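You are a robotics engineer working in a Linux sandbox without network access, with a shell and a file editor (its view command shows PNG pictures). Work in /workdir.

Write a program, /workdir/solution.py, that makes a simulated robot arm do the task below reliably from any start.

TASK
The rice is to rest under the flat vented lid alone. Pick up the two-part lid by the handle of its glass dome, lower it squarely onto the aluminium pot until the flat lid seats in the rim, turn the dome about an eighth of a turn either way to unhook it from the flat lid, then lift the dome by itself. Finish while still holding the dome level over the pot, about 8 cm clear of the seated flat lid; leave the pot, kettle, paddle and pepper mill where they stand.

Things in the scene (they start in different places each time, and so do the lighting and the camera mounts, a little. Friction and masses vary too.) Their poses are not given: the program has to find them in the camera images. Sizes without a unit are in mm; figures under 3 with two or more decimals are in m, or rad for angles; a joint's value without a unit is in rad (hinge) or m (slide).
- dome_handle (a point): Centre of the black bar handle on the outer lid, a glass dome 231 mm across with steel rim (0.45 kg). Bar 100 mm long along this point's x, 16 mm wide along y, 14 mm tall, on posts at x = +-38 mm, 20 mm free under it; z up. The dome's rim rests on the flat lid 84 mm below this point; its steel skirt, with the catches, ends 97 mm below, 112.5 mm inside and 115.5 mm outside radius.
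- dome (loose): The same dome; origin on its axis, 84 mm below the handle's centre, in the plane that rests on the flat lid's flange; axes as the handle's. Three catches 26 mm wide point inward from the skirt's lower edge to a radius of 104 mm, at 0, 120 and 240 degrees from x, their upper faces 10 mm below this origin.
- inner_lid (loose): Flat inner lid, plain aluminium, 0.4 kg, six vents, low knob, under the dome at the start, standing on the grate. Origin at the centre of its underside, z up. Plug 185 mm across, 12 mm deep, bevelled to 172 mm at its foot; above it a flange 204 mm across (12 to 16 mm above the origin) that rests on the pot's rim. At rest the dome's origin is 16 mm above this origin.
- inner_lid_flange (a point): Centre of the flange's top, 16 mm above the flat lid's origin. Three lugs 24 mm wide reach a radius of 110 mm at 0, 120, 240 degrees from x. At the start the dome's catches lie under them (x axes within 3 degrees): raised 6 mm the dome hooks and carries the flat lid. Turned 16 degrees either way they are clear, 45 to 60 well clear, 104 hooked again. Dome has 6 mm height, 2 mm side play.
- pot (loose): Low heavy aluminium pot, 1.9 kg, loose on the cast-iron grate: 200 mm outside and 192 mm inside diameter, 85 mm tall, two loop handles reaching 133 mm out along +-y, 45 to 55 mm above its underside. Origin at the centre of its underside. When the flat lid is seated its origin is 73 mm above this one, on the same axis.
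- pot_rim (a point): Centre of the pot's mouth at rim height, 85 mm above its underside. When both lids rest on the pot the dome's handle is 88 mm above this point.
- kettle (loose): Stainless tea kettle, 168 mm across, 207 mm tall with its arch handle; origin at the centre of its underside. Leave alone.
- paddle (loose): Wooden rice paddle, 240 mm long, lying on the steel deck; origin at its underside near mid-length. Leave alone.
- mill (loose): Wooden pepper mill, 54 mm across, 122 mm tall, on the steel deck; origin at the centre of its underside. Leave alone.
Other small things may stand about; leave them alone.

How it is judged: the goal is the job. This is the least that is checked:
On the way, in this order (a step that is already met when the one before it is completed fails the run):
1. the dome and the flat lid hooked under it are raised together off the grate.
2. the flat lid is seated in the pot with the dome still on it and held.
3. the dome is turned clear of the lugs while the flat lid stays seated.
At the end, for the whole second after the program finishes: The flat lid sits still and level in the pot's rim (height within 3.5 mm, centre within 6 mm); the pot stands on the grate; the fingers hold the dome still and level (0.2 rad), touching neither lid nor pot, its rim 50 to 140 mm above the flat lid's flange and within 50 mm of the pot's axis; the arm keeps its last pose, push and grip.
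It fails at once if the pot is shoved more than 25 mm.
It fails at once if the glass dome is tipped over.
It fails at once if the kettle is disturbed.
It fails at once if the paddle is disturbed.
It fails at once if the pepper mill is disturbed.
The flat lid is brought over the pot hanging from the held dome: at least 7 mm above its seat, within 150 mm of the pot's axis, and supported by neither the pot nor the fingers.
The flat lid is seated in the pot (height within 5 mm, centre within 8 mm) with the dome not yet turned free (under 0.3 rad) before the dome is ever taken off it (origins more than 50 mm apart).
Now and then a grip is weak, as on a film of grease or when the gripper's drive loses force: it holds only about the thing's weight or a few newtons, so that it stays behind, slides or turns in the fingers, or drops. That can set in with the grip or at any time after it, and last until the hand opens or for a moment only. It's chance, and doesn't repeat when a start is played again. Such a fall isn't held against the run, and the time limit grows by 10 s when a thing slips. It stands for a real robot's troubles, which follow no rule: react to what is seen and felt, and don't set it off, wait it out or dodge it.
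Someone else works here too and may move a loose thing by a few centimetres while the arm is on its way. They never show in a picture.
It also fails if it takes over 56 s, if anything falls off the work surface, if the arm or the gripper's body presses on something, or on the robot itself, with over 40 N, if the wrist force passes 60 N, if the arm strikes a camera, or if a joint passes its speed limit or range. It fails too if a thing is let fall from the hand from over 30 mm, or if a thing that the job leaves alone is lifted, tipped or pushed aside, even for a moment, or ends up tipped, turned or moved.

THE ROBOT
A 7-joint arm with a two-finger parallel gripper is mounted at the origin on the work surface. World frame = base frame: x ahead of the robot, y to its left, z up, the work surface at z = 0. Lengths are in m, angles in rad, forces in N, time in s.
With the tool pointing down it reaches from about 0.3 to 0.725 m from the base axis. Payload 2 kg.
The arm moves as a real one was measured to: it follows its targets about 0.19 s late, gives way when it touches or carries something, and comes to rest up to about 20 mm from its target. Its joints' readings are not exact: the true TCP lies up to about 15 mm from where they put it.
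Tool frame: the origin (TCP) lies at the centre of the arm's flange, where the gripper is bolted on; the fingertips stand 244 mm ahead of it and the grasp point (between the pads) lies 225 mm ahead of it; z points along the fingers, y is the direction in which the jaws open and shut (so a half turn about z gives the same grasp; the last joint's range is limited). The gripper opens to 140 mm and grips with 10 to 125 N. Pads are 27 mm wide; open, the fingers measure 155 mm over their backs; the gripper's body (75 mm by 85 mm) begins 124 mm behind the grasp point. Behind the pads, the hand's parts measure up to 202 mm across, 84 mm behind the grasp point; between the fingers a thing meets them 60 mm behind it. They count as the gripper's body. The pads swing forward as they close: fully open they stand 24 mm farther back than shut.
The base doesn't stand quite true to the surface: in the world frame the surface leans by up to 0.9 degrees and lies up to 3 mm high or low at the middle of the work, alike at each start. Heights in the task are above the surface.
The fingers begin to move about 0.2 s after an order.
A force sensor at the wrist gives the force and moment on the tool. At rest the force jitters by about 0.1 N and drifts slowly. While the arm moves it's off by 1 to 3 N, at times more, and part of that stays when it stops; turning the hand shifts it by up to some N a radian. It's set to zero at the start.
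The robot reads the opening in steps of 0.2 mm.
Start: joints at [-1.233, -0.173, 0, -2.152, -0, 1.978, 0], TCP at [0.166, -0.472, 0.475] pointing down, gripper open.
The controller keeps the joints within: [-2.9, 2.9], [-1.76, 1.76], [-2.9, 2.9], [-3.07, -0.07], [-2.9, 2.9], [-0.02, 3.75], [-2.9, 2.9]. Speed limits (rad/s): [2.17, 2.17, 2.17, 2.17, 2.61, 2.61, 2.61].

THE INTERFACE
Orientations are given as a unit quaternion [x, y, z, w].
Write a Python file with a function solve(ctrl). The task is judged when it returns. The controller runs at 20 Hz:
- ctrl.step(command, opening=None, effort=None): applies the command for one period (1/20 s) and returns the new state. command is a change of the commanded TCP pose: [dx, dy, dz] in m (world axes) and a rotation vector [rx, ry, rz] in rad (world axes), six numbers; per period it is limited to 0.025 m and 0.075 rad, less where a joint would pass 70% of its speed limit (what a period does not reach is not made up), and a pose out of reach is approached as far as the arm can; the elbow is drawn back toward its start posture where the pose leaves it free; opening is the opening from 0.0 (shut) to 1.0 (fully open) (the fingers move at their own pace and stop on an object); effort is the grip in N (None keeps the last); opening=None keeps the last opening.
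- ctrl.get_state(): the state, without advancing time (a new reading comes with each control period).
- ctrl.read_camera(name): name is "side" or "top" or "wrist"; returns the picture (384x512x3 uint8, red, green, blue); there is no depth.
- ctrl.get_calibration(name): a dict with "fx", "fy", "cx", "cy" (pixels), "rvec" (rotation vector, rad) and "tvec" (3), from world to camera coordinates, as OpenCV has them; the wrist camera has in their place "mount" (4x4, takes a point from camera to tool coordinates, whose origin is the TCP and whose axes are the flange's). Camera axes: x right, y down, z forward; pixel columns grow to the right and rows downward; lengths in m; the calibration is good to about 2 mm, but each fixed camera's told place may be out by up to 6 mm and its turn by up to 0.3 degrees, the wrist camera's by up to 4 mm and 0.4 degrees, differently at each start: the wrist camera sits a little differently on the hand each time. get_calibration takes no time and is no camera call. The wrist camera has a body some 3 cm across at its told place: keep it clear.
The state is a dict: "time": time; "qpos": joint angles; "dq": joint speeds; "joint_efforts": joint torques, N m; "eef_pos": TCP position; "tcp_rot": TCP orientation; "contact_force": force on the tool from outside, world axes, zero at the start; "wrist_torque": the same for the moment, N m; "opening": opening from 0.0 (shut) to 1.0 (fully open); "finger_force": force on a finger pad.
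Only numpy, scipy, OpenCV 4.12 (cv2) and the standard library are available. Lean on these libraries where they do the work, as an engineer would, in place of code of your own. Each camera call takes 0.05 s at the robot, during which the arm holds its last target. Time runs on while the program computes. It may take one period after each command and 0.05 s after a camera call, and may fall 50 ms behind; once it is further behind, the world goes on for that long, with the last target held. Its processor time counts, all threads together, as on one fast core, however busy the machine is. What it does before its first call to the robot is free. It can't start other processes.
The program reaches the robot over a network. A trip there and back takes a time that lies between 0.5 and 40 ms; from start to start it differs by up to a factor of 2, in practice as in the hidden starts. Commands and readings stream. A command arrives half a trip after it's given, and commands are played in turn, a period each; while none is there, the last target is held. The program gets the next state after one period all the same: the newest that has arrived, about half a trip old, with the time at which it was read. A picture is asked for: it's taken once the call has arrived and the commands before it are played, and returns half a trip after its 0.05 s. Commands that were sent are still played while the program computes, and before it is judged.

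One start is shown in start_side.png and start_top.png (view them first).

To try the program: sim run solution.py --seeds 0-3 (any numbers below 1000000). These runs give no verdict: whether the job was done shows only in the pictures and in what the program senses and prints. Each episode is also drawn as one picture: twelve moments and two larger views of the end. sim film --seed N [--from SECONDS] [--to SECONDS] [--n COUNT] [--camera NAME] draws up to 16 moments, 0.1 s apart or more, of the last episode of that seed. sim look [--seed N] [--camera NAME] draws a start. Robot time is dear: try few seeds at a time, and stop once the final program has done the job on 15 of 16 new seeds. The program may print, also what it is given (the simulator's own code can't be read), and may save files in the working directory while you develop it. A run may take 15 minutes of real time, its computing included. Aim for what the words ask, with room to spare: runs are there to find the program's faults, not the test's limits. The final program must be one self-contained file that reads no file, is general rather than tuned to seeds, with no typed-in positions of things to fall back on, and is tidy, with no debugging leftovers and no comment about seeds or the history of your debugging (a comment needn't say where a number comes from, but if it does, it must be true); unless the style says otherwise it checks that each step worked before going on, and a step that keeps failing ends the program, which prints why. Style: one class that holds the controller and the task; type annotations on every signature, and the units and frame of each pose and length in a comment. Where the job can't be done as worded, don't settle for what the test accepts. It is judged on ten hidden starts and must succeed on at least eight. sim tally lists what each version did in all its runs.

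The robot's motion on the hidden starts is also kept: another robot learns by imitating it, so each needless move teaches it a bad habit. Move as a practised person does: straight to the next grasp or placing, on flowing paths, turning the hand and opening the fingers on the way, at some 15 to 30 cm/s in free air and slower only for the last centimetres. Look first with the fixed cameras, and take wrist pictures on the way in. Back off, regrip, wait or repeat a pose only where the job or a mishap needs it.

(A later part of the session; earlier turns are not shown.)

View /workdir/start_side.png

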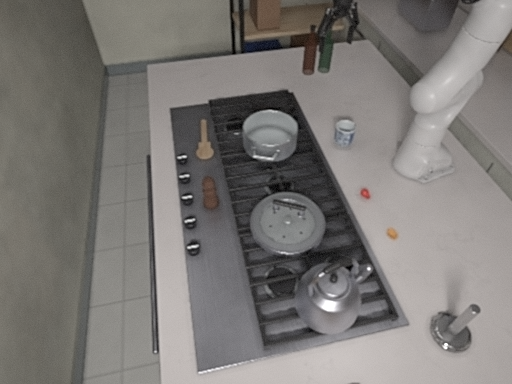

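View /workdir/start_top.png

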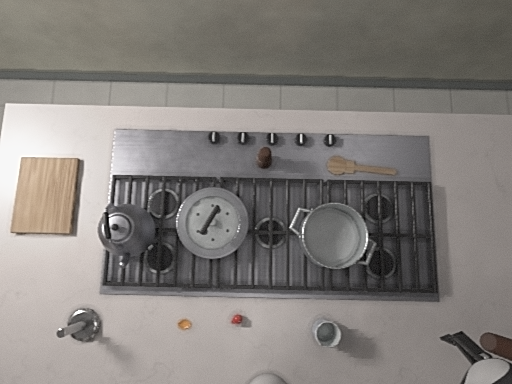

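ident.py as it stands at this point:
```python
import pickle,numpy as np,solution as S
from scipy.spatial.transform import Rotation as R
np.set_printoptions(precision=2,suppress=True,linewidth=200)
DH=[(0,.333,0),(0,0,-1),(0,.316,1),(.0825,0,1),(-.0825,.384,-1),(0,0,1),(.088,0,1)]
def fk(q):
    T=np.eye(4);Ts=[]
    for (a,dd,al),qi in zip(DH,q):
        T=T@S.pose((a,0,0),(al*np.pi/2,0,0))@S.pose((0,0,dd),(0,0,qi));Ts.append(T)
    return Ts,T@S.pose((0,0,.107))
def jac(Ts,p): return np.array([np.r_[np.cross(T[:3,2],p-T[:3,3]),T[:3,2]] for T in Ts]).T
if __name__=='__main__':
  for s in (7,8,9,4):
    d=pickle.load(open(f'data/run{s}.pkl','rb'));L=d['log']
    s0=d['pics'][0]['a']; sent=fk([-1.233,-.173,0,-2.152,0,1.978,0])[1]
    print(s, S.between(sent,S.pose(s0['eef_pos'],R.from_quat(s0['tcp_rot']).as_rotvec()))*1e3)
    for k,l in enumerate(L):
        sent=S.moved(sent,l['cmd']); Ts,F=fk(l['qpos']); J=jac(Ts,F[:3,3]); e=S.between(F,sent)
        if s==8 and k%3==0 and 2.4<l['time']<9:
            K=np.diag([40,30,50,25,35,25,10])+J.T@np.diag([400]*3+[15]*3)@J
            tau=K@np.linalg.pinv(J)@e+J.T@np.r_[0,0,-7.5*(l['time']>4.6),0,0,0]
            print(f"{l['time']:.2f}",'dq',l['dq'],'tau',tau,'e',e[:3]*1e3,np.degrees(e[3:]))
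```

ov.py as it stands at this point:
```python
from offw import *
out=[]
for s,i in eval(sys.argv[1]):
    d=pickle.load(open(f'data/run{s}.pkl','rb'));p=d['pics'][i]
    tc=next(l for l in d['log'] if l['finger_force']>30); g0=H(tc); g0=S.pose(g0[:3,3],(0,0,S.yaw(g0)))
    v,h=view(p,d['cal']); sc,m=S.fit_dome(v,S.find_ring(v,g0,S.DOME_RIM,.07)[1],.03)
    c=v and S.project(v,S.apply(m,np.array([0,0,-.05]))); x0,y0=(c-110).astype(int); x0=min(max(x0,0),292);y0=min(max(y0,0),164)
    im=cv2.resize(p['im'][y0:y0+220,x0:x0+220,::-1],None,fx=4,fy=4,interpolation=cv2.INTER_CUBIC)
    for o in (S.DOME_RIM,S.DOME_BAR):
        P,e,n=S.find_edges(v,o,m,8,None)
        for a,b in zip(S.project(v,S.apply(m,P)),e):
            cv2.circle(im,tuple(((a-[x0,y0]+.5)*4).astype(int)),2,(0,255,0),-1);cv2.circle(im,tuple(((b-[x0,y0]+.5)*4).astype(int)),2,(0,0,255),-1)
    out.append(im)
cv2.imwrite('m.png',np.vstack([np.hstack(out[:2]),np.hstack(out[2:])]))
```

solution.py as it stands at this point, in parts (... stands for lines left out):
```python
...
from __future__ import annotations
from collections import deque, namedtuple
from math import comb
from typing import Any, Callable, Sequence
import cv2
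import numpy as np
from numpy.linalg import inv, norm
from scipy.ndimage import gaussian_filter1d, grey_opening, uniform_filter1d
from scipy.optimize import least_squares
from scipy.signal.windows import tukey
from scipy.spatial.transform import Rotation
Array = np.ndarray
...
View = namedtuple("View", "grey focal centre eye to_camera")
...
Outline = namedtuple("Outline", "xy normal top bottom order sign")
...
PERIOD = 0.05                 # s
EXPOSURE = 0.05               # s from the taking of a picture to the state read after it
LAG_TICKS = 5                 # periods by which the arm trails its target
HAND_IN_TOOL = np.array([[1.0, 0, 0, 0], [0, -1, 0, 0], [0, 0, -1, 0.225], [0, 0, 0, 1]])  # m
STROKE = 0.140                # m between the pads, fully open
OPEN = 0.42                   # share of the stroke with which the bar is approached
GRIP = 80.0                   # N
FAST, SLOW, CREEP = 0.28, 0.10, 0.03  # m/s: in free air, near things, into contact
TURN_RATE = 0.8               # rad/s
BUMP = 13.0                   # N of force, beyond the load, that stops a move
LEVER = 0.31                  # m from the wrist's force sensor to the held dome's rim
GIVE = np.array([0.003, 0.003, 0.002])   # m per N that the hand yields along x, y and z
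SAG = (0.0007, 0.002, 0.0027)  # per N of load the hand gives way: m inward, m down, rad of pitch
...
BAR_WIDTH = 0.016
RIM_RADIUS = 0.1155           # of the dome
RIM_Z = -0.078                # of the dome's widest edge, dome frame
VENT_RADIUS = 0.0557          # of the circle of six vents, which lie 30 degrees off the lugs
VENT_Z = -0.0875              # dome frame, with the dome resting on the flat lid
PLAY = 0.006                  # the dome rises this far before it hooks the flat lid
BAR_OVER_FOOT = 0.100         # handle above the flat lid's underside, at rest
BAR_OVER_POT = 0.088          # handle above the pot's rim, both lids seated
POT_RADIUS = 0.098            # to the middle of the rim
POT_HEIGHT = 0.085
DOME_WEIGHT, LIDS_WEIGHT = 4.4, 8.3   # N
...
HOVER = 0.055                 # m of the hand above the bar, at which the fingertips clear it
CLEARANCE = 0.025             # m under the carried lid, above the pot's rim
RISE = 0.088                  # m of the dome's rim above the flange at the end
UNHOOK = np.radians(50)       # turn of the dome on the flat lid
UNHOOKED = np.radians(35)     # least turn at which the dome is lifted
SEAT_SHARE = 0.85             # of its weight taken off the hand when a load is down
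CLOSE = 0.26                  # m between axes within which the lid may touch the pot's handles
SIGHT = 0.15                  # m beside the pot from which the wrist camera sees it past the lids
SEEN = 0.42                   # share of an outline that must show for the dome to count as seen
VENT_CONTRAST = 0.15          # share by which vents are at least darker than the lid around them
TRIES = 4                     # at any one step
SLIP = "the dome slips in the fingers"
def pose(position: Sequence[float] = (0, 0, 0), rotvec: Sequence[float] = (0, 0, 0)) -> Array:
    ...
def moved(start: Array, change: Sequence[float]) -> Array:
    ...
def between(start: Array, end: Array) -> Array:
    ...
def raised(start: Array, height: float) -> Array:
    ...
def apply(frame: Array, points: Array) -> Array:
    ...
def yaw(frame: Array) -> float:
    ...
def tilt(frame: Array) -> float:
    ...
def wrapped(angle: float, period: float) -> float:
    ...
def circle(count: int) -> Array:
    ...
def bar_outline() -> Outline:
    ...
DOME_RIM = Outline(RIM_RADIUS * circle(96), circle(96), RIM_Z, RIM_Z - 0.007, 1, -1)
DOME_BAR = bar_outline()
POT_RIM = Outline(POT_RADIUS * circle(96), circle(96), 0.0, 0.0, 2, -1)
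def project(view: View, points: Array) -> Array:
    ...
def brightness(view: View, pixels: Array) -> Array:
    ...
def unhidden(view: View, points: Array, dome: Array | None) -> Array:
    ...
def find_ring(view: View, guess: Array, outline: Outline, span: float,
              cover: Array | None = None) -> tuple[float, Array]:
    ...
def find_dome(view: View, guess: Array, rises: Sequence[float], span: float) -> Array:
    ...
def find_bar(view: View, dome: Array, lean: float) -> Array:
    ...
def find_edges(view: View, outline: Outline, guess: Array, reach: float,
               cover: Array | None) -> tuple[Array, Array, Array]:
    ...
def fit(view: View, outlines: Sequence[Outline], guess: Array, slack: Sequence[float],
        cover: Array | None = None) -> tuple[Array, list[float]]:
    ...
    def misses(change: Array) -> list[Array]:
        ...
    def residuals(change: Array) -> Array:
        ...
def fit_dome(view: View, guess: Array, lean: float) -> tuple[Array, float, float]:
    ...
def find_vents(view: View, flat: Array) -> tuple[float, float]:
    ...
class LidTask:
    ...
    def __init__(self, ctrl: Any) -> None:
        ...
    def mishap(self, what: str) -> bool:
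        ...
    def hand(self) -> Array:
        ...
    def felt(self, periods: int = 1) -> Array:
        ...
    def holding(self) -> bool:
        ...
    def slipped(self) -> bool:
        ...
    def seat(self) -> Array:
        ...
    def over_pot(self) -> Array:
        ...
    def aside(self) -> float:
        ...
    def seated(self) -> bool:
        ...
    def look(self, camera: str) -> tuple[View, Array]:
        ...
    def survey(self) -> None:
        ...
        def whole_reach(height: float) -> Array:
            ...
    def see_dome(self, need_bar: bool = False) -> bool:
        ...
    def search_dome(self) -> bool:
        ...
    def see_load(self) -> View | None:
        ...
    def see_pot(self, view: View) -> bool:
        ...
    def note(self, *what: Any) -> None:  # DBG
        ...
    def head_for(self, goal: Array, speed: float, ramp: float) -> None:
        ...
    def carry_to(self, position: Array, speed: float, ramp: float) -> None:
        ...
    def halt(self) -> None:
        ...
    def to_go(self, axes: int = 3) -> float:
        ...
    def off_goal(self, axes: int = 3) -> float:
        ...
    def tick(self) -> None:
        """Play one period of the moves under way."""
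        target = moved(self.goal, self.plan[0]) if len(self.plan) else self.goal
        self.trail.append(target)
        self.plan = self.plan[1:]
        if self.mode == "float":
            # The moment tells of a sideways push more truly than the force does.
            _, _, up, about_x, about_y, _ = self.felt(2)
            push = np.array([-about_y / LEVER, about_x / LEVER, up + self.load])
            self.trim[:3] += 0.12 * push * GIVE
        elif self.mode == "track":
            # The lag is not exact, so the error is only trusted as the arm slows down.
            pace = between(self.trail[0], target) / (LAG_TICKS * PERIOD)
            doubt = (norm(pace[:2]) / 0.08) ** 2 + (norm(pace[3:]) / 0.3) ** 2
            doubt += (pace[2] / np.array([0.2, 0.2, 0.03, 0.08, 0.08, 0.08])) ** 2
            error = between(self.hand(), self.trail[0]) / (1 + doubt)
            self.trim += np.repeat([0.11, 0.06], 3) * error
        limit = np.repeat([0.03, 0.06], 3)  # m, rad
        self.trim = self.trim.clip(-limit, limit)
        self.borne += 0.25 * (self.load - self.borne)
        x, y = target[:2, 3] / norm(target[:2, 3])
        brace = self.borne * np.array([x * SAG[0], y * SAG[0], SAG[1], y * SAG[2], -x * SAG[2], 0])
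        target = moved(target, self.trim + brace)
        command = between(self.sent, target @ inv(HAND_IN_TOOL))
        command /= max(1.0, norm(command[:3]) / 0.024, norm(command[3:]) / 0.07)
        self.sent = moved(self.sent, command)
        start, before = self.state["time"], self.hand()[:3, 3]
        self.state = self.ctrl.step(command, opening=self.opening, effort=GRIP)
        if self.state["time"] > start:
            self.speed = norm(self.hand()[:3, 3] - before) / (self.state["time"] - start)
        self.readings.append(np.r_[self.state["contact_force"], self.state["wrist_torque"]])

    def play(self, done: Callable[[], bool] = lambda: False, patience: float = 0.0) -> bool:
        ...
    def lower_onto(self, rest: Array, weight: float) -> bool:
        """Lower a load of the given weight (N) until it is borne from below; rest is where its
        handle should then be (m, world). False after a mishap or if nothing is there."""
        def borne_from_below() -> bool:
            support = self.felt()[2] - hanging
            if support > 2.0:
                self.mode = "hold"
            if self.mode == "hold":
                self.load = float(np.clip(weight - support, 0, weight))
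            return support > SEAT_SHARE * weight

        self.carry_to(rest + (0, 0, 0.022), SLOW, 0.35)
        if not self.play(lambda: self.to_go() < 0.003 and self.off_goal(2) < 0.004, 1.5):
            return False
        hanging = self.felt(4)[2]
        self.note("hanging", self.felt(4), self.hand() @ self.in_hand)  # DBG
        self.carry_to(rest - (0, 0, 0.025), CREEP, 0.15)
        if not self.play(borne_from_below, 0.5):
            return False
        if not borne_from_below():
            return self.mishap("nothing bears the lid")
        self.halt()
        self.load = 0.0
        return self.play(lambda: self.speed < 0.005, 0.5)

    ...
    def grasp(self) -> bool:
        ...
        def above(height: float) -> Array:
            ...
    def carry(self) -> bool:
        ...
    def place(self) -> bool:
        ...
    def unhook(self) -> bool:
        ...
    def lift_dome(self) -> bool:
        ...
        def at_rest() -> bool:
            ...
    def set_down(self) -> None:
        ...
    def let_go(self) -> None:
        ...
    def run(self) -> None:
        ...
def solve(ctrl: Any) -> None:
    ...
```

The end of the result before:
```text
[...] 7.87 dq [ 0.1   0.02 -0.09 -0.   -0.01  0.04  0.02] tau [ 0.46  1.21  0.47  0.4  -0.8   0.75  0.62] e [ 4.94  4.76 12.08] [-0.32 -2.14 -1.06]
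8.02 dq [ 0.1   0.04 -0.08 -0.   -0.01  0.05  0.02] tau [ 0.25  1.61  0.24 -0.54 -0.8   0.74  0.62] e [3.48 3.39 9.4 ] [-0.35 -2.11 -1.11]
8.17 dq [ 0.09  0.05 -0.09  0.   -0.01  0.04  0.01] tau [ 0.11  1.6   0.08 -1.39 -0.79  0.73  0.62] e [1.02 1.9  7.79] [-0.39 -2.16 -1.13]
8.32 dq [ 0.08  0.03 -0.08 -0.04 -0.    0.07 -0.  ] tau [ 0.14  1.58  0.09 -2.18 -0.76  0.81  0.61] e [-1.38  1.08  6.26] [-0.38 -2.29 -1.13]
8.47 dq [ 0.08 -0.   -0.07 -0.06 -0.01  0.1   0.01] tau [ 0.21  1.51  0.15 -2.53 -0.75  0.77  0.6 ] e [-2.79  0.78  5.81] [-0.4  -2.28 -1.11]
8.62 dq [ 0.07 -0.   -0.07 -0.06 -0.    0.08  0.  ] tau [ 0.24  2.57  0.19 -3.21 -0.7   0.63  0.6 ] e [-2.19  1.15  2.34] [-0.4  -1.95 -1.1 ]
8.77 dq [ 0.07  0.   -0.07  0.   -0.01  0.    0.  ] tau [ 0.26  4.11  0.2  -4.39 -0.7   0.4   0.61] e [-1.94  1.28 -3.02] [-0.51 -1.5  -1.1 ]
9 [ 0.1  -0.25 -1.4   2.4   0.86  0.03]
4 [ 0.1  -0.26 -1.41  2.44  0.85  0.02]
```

```bash
cd /workdir; cat > arm.py <<'E'
# my own rough model of the arm, fitted to the logs, for trying control variants offline
from ident import *
Q0=np.array([-1.233,-.173,0,-2.152,0,1.978,0])
class Arm:
    def __init__(s,p,q=Q0):
        s.p=p; s.q=q.copy(); s.qd=q.copy(); s.v=np.zeros(7); s.sent=fk(q)[1]; s.queue=[q.copy()]*4
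    def step(s,cmd,W=0,dt=.05):
        p=s.p; s.sent=S.moved(s.sent,cmd)
        for k in range(2):
            Ts,F=fk(s.qd); J=jac(Ts,F[:3,3]); Jp=np.linalg.pinv(J); s.qd=s.qd+Jp@S.between(F,s.sent)
            if k==0 and dt==.05: s.qd+=(np.eye(7)-Jp@J)@(Q0-s.qd)*p['null']
        Ts,F=fk(s.q); J=jac(Ts,F[:3,3]); Jg=jac(Ts,(F@S.pose((0,0,.29)))[:3,3])
        K=np.diag([40,30,50,25,35,25,10])+J.T@np.diag([400]*3+[15]*3)@J
        D=(np.diag([4,6,5,5,3,2,1])+J.T@np.diag([37]*3+[2]*3)@J)*p['d']
        M=np.diag([.3,.3,.3,.3,.08,.08,.08])
        for m,n,pt in ((5,3,Ts[3][:3,3]),(5,5,Ts[4][:3,3]),(2,7,F[:3,3]),(W/9.8,7,(F@S.pose((0,0,.29)))[:3,3])):
            Jm=jac(Ts,pt)[:3].copy(); Jm[:,n:]=0; M=M+p['m']*m*Jm.T@Jm
        ext=Jg[2]*-W+np.array([0,p['g2'],0,p['g4'],0,p['g6'],0]); h=.01; A=M/h+D+h*K; Ai=np.linalg.inv(A); f=np.array(p['f']); dg=np.diag(A)
        for i in range(round(dt/h)):
            s.queue.append(s.qd.copy()); u=p['delay']/h; k=int(u); qd=s.queue[-1-min(k,len(s.queue)-2)]*(1-u+k)+s.queue[-2-min(k,len(s.queue)-2)]*(u-k)
            b=M@s.v/h+K@(qd-s.q)+ext; v=s.v.copy()
            for it in range(4):
                for j in range(7):
                    r=b[j]-A[j]@v+dg[j]*v[j]; v[j]=np.sign(r)*max(abs(r)-f[j],0)/dg[j]
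            s.v=v; s.q=s.q+h*v
        s.queue=s.queue[-20:]
        return fk(s.q)[1]
def par(x): return dict(d=x[0],m=x[1],delay=x[2]*.05,null=x[3]*.05,f=abs(x[4:11]),g2=x[11],g4=x[12],g6=x[13])
def replay(x,s):
    d=RUNS[s];a=Arm(par(x));out=[];t=None;W=0;tl=None
    for l in d:
        if t is not None and l['time']-t>.07: a.step(np.zeros(6),W,round(l['time']-t-.05,2))
        t=l['time']
        if l['finger_force']>30: W=max(0,-l['contact_force'][2])
        F=a.step(l['cmd'],W); T=S.pose(l['eef_pos'],R.from_quat(l['tcp_rot']).as_rotvec())
        e=S.between(T@S.HAND_IN_TOOL,F@S.HAND_IN_TOOL); out.append(np.r_[e[:3]*1e3,np.degrees(e[3:])*3])
    return np.array(out)
RUNS={s:[l for l in pickle.load(open(f'data/run{s}.pkl','rb'))['log'] if l['time']<t] for s,t in ((7,9.5),(8,8.4),(9,9.5))}
def one(a): return np.concatenate([replay(a,s).ravel() for s in RUNS])
if __name__=='__main__':
    from scipy.optimize import least_squares
    from multiprocessing import Pool
    x=np.array([1.2,1,1,1,.7,.9,.7,.9,.7,.7,.55,0,0,0.])
    with Pool(4) as P:
        def J(x):
            r=P.map(one,[x]+[x+.04*e for e in np.eye(len(x))]); return (np.array(r[1:])-r[0]).T/.04
        o=least_squares(one,x,jac=J,max_nfev=14,loss='soft_l1',f_scale=2,verbose=1)
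    print(o.x, o.fun.reshape(-1,6).std(0)); np.save('armx.npy',o.x)
E
OMP_NUM_THREADS=1 OPENBLAS_NUM_THREADS=1 python3 arm.py
```

```text
The maximum number of function evaluations is exceeded.
Function evaluations 14, initial cost 1.4072e+04, final cost 2.4092e+03, first-order optimality 9.39e+00.
[ 1.02  0.75  2.57  1.05  0.23  1.07  0.49  1.07  0.99  0.83  0.51  1.27 -1.03  0.23] [1.22 1.9  1.27 1.75 0.56 1.28]
```

```bash
cd /workdir; cat > bench.py <<'E'
from arm import *
import types,sys,io,contextlib
X=np.load('armx.npy')
class Done(Exception): pass
def trial(a):
    src,seed=a; M=types.ModuleType('m'); exec(src,M.__dict__)
    rng=np.random.default_rng(seed); x=X.copy(); x[4:11]*=rng.uniform(.75,1.25,7); x[2]+=rng.uniform(-.3,.3); W=8.3*rng.uniform(.87,1.13)
    sg=rng.choice([-1,1]); lid=S.pose((rng.uniform(.47,.57),sg*rng.uniform(.14,.21),.138),(rng.normal()*.005-.01,-.01,rng.uniform(-.58,.58))); pot=S.pose((rng.uniform(.47,.57),-sg*rng.uniform(.14,.21),.123))
    arm=Arm(par(x)); out={}
    class C:
        t=0;op=1;w=0;k=0
        def get_state(s):
            F=fk(arm.q)[1]; return dict(time=s.t,qpos=arm.q,eef_pos=F[:3,3],tcp_rot=R.from_matrix(F[:3,:3]).as_quat(),contact_force=np.array([0,0,-s.w]),wrist_torque=np.zeros(3),opening=s.op,finger_force=80*(s.op<.1))
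        def step(s,cmd,opening,effort):
            h=arm.step(cmd,s.w)@S.HAND_IN_TOOL; s.t+=.05; s.k=s.k+1 if opening==0 else 0
            if s.k>4 or opening>0: s.op=max(s.op-.09,opening,.093)
            if s.op<.1:
                if 'g' not in out: out['g']=np.r_[S.between(lid,h)[:3]*1e3,s.t]; s.z0=h[2,3]
                s.w=max(s.w,W*np.clip((h[2,3]-s.z0)/.008,0,1))
                ring=h@T.in_hand@S.pose((0,0,-.097)); e=ring[:3,3]-pot[:3,3]
                if np.linalg.norm(e[:2])<.03:
                    if e[2]<.009 and 'r' not in out: out['r']=np.r_[e[:2]*1e3]
                    if e[2]<.001: out['s']=np.r_[e[:2]*1e3,np.degrees(S.tilt(ring)),s.t-out['g'][3]]; raise Done
            return s.get_state()
    c=C(); T=M.LidTask(c); T.note=lambda *a:None; M.find_vents=lambda *a:(1,0)
    def wait():
        arm.step(np.zeros(6),c.w,.09); c.t+=.09; T.state=c.get_state(); T.trail.extend([T.trail[-1]]*2)
    def see_dome(need_bar=False): wait(); T.dome=lid; return True
    def see_load(): wait(); T.dome=T.hand()@T.in_hand; return 1
    def see_pot(v): T.pot[:2,3]=pot[:2,3]; return True
    T.see_dome,T.see_load,T.see_pot=see_dome,see_load,see_pot
    T.dome=S.moved(lid,np.array([-.008,.012,-.008,0,0,0])); T.pot=S.moved(pot,np.array([-.008,.012,-.008,0,0,0]))
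    try: T.grasp() and T.place()
    except Done: pass
    return np.r_[out['g'],out['r'],out['s']]
def bench(name,pairs,n=24):
    from multiprocessing import Pool
    src=open('solution.py').read()
    for a,b in pairs:
        assert a in src,a; src=src.replace(a,b)
    with Pool(4) as P: r=np.array(P.map(trial,[(src,i) for i in range(n)]))
    d=np.hypot(r[:,6],r[:,7])
    np.set_printoptions(precision=1)
    print(f'{name:22}','grasp',r.mean(0)[:4],r.std(0)[:3],'| plug',r.mean(0)[4:6],r.std(0)[4:6],'| catch',r.mean(0)[6:],r.std(0)[6:8],'rms',round(np.sqrt((d**2).mean()),1),'max',round(d.max(),1),flush=True)
E
cat > b1.py <<'E'
from bench import *
G="np.repeat([0.11, 0.06], 3) * error"
NOWAIT=("self.off_goal(2) < 0.004, 1.5","self.off_goal(2) < 0.012, 1.5")
def FF(k): return ("        target = moved(target, self.trim + brace)\n",f"""        askew = between(self.hand(), self.trail[0])[3:] * (1, 1, 0)
        target = moved(target, self.trim + brace + np.r_[{k} * np.cross(askew, (0, 0, -0.3)), 0, 0, 0])
""")
bench('current',[])
bench('none',[(G,"0*error"),NOWAIT])
for a,b in ((.03,0),(.03,.03),(.06,0),(.06,.06),(.03,.12),(.11,0)):
    bench(f'{a},{b} nowait',[(G,f"np.repeat([{a}, {b}], 3) * error"),NOWAIT])
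for a in (0,.03,.06):
  for k in (.5,1):
    bench(f'{a} ff{k}',[(G,f"np.repeat([{a}, 0], 3) * error"),NOWAIT,FF(k)])
E
export OMP_NUM_THREADS=1 OPENBLAS_NUM_THREADS=1; time python3 b1.py
```

```text
current                grasp [ 2.5  1.3 -3.   4.3] [0.8 1.2 0.9] | plug [-0.1  1. ] [2.5 1.9] | catch [1.1 1.6 0.7 4. ] [2.6 1.4] rms 3.5 max 5.8
none                   grasp [-3.2  3.7 -0.9  4.4] [1.6 1.3 1. ] | plug [-4.7  6.1] [3.3 2.2] | catch [-5.4  6.6  1.7  3.6] [3.2 1.9] rms 9.3 max 11.2
0.03,0 nowait          grasp [-0.2  2.8 -0.5  4.2] [1.2 0.7 0.6] | plug [-2.5  4.9] [3.2 2. ] | catch [-2.7  4.9  1.7  3.6] [2.8 1.7] rms 6.6 max 9.0
0.03,0.03 nowait       grasp [ 0.1  3.  -0.5  4.2] [1.2 0.9 0.6] | plug [-2.2  4.1] [3.5 2.1] | catch [-2.5  4.1  1.2  3.6] [2.9 1.6] rms 5.8 max 7.9
0.06,0 nowait          grasp [ 1.7  1.8 -0.6  4.2] [1.  1.  0.6] | plug [-2.3  4. ] [2.8 1.7] | catch [-2.   4.   1.7  3.6] [2.4 1.3] rms 5.2 max 7.9
0.06,0.06 nowait       grasp [ 1.9  2.2 -1.   4.2] [0.9 1.6 0.6] | plug [-2.2  2.8] [3.4 1.8] | catch [-1.5  2.6  1.   3.6] [2.6 1.2] rms 4.2 max 5.9
0.03,0.12 nowait       grasp [ 0.2  3.  -0.7  4.2] [1.1 1.3 0.6] | plug [-2.4  3.3] [3.6 2.3] | catch [-1.8  3.6  0.8  3.6] [2.9 1.4] rms 5.1 max 6.8
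0.11,0 nowait          grasp [ 2.2  0.4 -2.3  4.3] [0.6 0.6 1. ] | plug [-2.4  2.6] [2.3 2.3] | catch [-0.5  2.7  1.6  3.6] [2.3 1.2] rms 3.8 max 7.5
0 ff0.5                grasp [-1.6  1.3 -0.7  4.2] [0.9 0.9 0.6] | plug [-5.2  3. ] [2.8 2.3] | catch [-4.1  3.   1.6  3.5] [2.5 1.7] rms 6.0 max 8.9
0 ff1                  grasp [ 0.  -1.2 -0.8  4.1] [0.7 0.9 0.6] | plug [-6.3 -0.1] [3.1 2.9] | catch [-4.3 -0.4  1.5  3.5] [3.1 2.3] rms 5.8 max 11.4
0.03 ff0.5             grasp [ 1.   0.6 -0.5  4.2] [0.8 0.6 0.6] | plug [-3.4  2.1] [2.7 2.6] | catch [-1.7  2.2  1.6  3.6] [2.5 1.7] rms 4.1 max 7.3
0.03 ff1               grasp [ 2.2 -1.7 -0.5  4.2] [1.2 0.6 0.6] | plug [-4.8 -0.4] [2.8 3.4] | catch [-2.3 -0.3  1.4  3.5] [2.6 2.3] rms 4.2 max 8.6
0.06 ff0.5             grasp [ 2.6 -0.1 -0.5  4.2] [0.9 1.  0.6] | plug [-3.3  1.4] [2.4 2.5] | catch [-1.2  1.4  1.5  3.6] [2.4 1.6] rms 3.4 max 7.1
0.06 ff1               grasp [ 3.4 -1.9 -0.7  4.3] [1.1 1.1 0.9] | plug [-4.9 -0.7] [2.2 3.4] | catch [-1.3 -0.1  1.3  3.5] [1.7 1.6] rms 2.7 max 6.5

real	0m48.593s
user	2m58.516s
sys	0m0.915s
```

```bash
cd /workdir; cat > b2.py <<'E'
from bench import *
G="np.repeat([0.11, 0.06], 3) * error"
NOWAIT=("self.off_goal(2) < 0.004, 1.5","self.off_goal(2) < 0.012, 1.5")
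def FF(k): return ("        target = moved(target, self.trim + brace)\n",f"""        askew = between(self.hand(), self.trail[0])[3:] * (1, 1, 0)
        target = moved(target, self.trim + brace + np.r_[{k} * np.cross(askew, (0, 0, -0.3)), 0, 0, 0])
""")
def FR(k,eps): return ("        target = moved(target, self.trim + brace)\n",f"""        from ident import fk,jac
        Ts,F=fk(self.state['qpos']); J=jac(Ts,F[:3,3]); Jg=jac(Ts,self.hand()[:3,3])
        K=np.diag([40,30,50,25,35,25,10])+J.T@np.diag([400]*3+[15]*3)@J
        self.phi=np.clip(getattr(self,'phi',np.zeros(7))+np.linalg.pinv(Jg)@between(self.trail[-2],target)/{eps},-1,1)
        brace=brace+{k}*Jg@np.linalg.solve(K,self.phi*np.array([0,1,0,1,1,.8,.5]))
        target = moved(target, self.trim + brace)
""")
for a,b in ((0,0),(.04,.04),(.08,.08)):
  for k,eps in ((.8,.004),(1,.01)):
    bench(f'{a},{b} fr{k},{eps}',[(G,f"np.repeat([{a}, {b}], 3) * error"),NOWAIT,FR(k,eps)])
for a,b,k in ((.08,.06,.5),(.11,.06,.5),(.11,.11,0),(.08,.12,.5),(.08,.06,1),(.15,.11,0)):
    bench(f'{a},{b} ff{k}',[(G,f"np.repeat([{a}, {b}], 3) * error"),NOWAIT,FF(k)])
E
export OMP_NUM_THREADS=1 OPENBLAS_NUM_THREADS=1; time python3 b2.py
```

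```text
0,0 fr0.8,0.004        grasp [-0.9  1.3 -5.2  4.1] [1.  0.9 0.5] | plug [-0.6  3.2] [2.  1.2] | catch [-1.1  3.5  0.9  3.3] [1.9 1. ] rms 4.3 max 6.3
0,0 fr1,0.01           grasp [-0.2  0.7 -6.3  4. ] [0.9 1.1 0.5] | plug [0.8 2.6] [1.8 1.9] | catch [-0.1  2.7  0.8  3.3] [1.7 1.3] rms 3.5 max 5.5
0.04,0.04 fr0.8,0.004  grasp [ 0.4  1.6 -4.3  4.1] [0.8 1.2 0.5] | plug [0.5 2.3] [1.8 1.3] | catch [-0.1  2.2  0.6  3.5] [1.4 1. ] rms 2.8 max 4.4
0.04,0.04 fr1,0.01     grasp [ 0.2  1.2 -5.3  4. ] [0.7 1.2 0.5] | plug [1.3 1.8] [1.7 1.8] | catch [0.3 1.7 0.5 3.4] [1.3 1.2] rms 2.5 max 5.0
0.08,0.08 fr0.8,0.004  grasp [ 0.9  1.5 -3.9  4.1] [0.8 1.1 0.6] | plug [0.8 1.4] [1.8 1.3] | catch [0.2 1.3 0.4 3.5] [1.1 0.7] rms 1.9 max 3.8
0.08,0.08 fr1,0.01     grasp [ 0.2  1.3 -4.6  4.1] [0.6 1.  0.6] | plug [1.4 1. ] [1.7 1.7] | catch [0.3 0.9 0.4 3.4] [1.1 1.1] rms 1.8 max 4.5
0.08,0.06 ff0.5        grasp [ 2.9  0.8 -1.8  4.2] [0.8 1.7 0.9] | plug [-3.9  0.2] [2.4 2.9] | catch [-1.3  0.1  0.9  3.5] [2.4 1.9] rms 3.3 max 5.7
0.11,0.06 ff0.5        grasp [ 2.8  0.9 -3.3  4.3] [0.7 1.3 1. ] | plug [-3.5 -0.7] [2.1 3.2] | catch [ 0.3 -0.2  0.9  3.5] [1.9 1.6] rms 2.5 max 4.6
0.11,0.11 ff0          grasp [ 2.3  1.2 -2.9  4.3] [1.  1.6 1.2] | plug [-3.   1.4] [3.2 2.5] | catch [0.2 1.7 0.7 3.6] [2. 1.] rms 2.8 max 4.6
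0.08,0.12 ff0.5        grasp [ 2.7  1.4 -2.   4.2] [0.9 2.3 0.9] | plug [-3.8  0. ] [2.5 2.8] | catch [-0.2  0.7  0.8  3.5] [2.2 1.5] rms 2.7 max 5.4
0.08,0.06 ff1          grasp [ 3.  -0.  -2.   4.3] [0.9 1.9 1. ] | plug [-4.2 -1.5] [1.8 3.5] | catch [ 1.5 -0.2  0.8  3.5] [1.  1.3] rms 2.2 max 4.0
0.15,0.11 ff0          grasp [ 1.2  1.  -3.7  4.3] [1.2 1.3 2.3] | plug [-1.7  0.5] [3.  3.3] | catch [1.5 1.7 0.8 3.6] [2.3 0.8] rms 3.3 max 5.5

real	0m43.330s
user	2m40.781s
sys	0m0.900s
```

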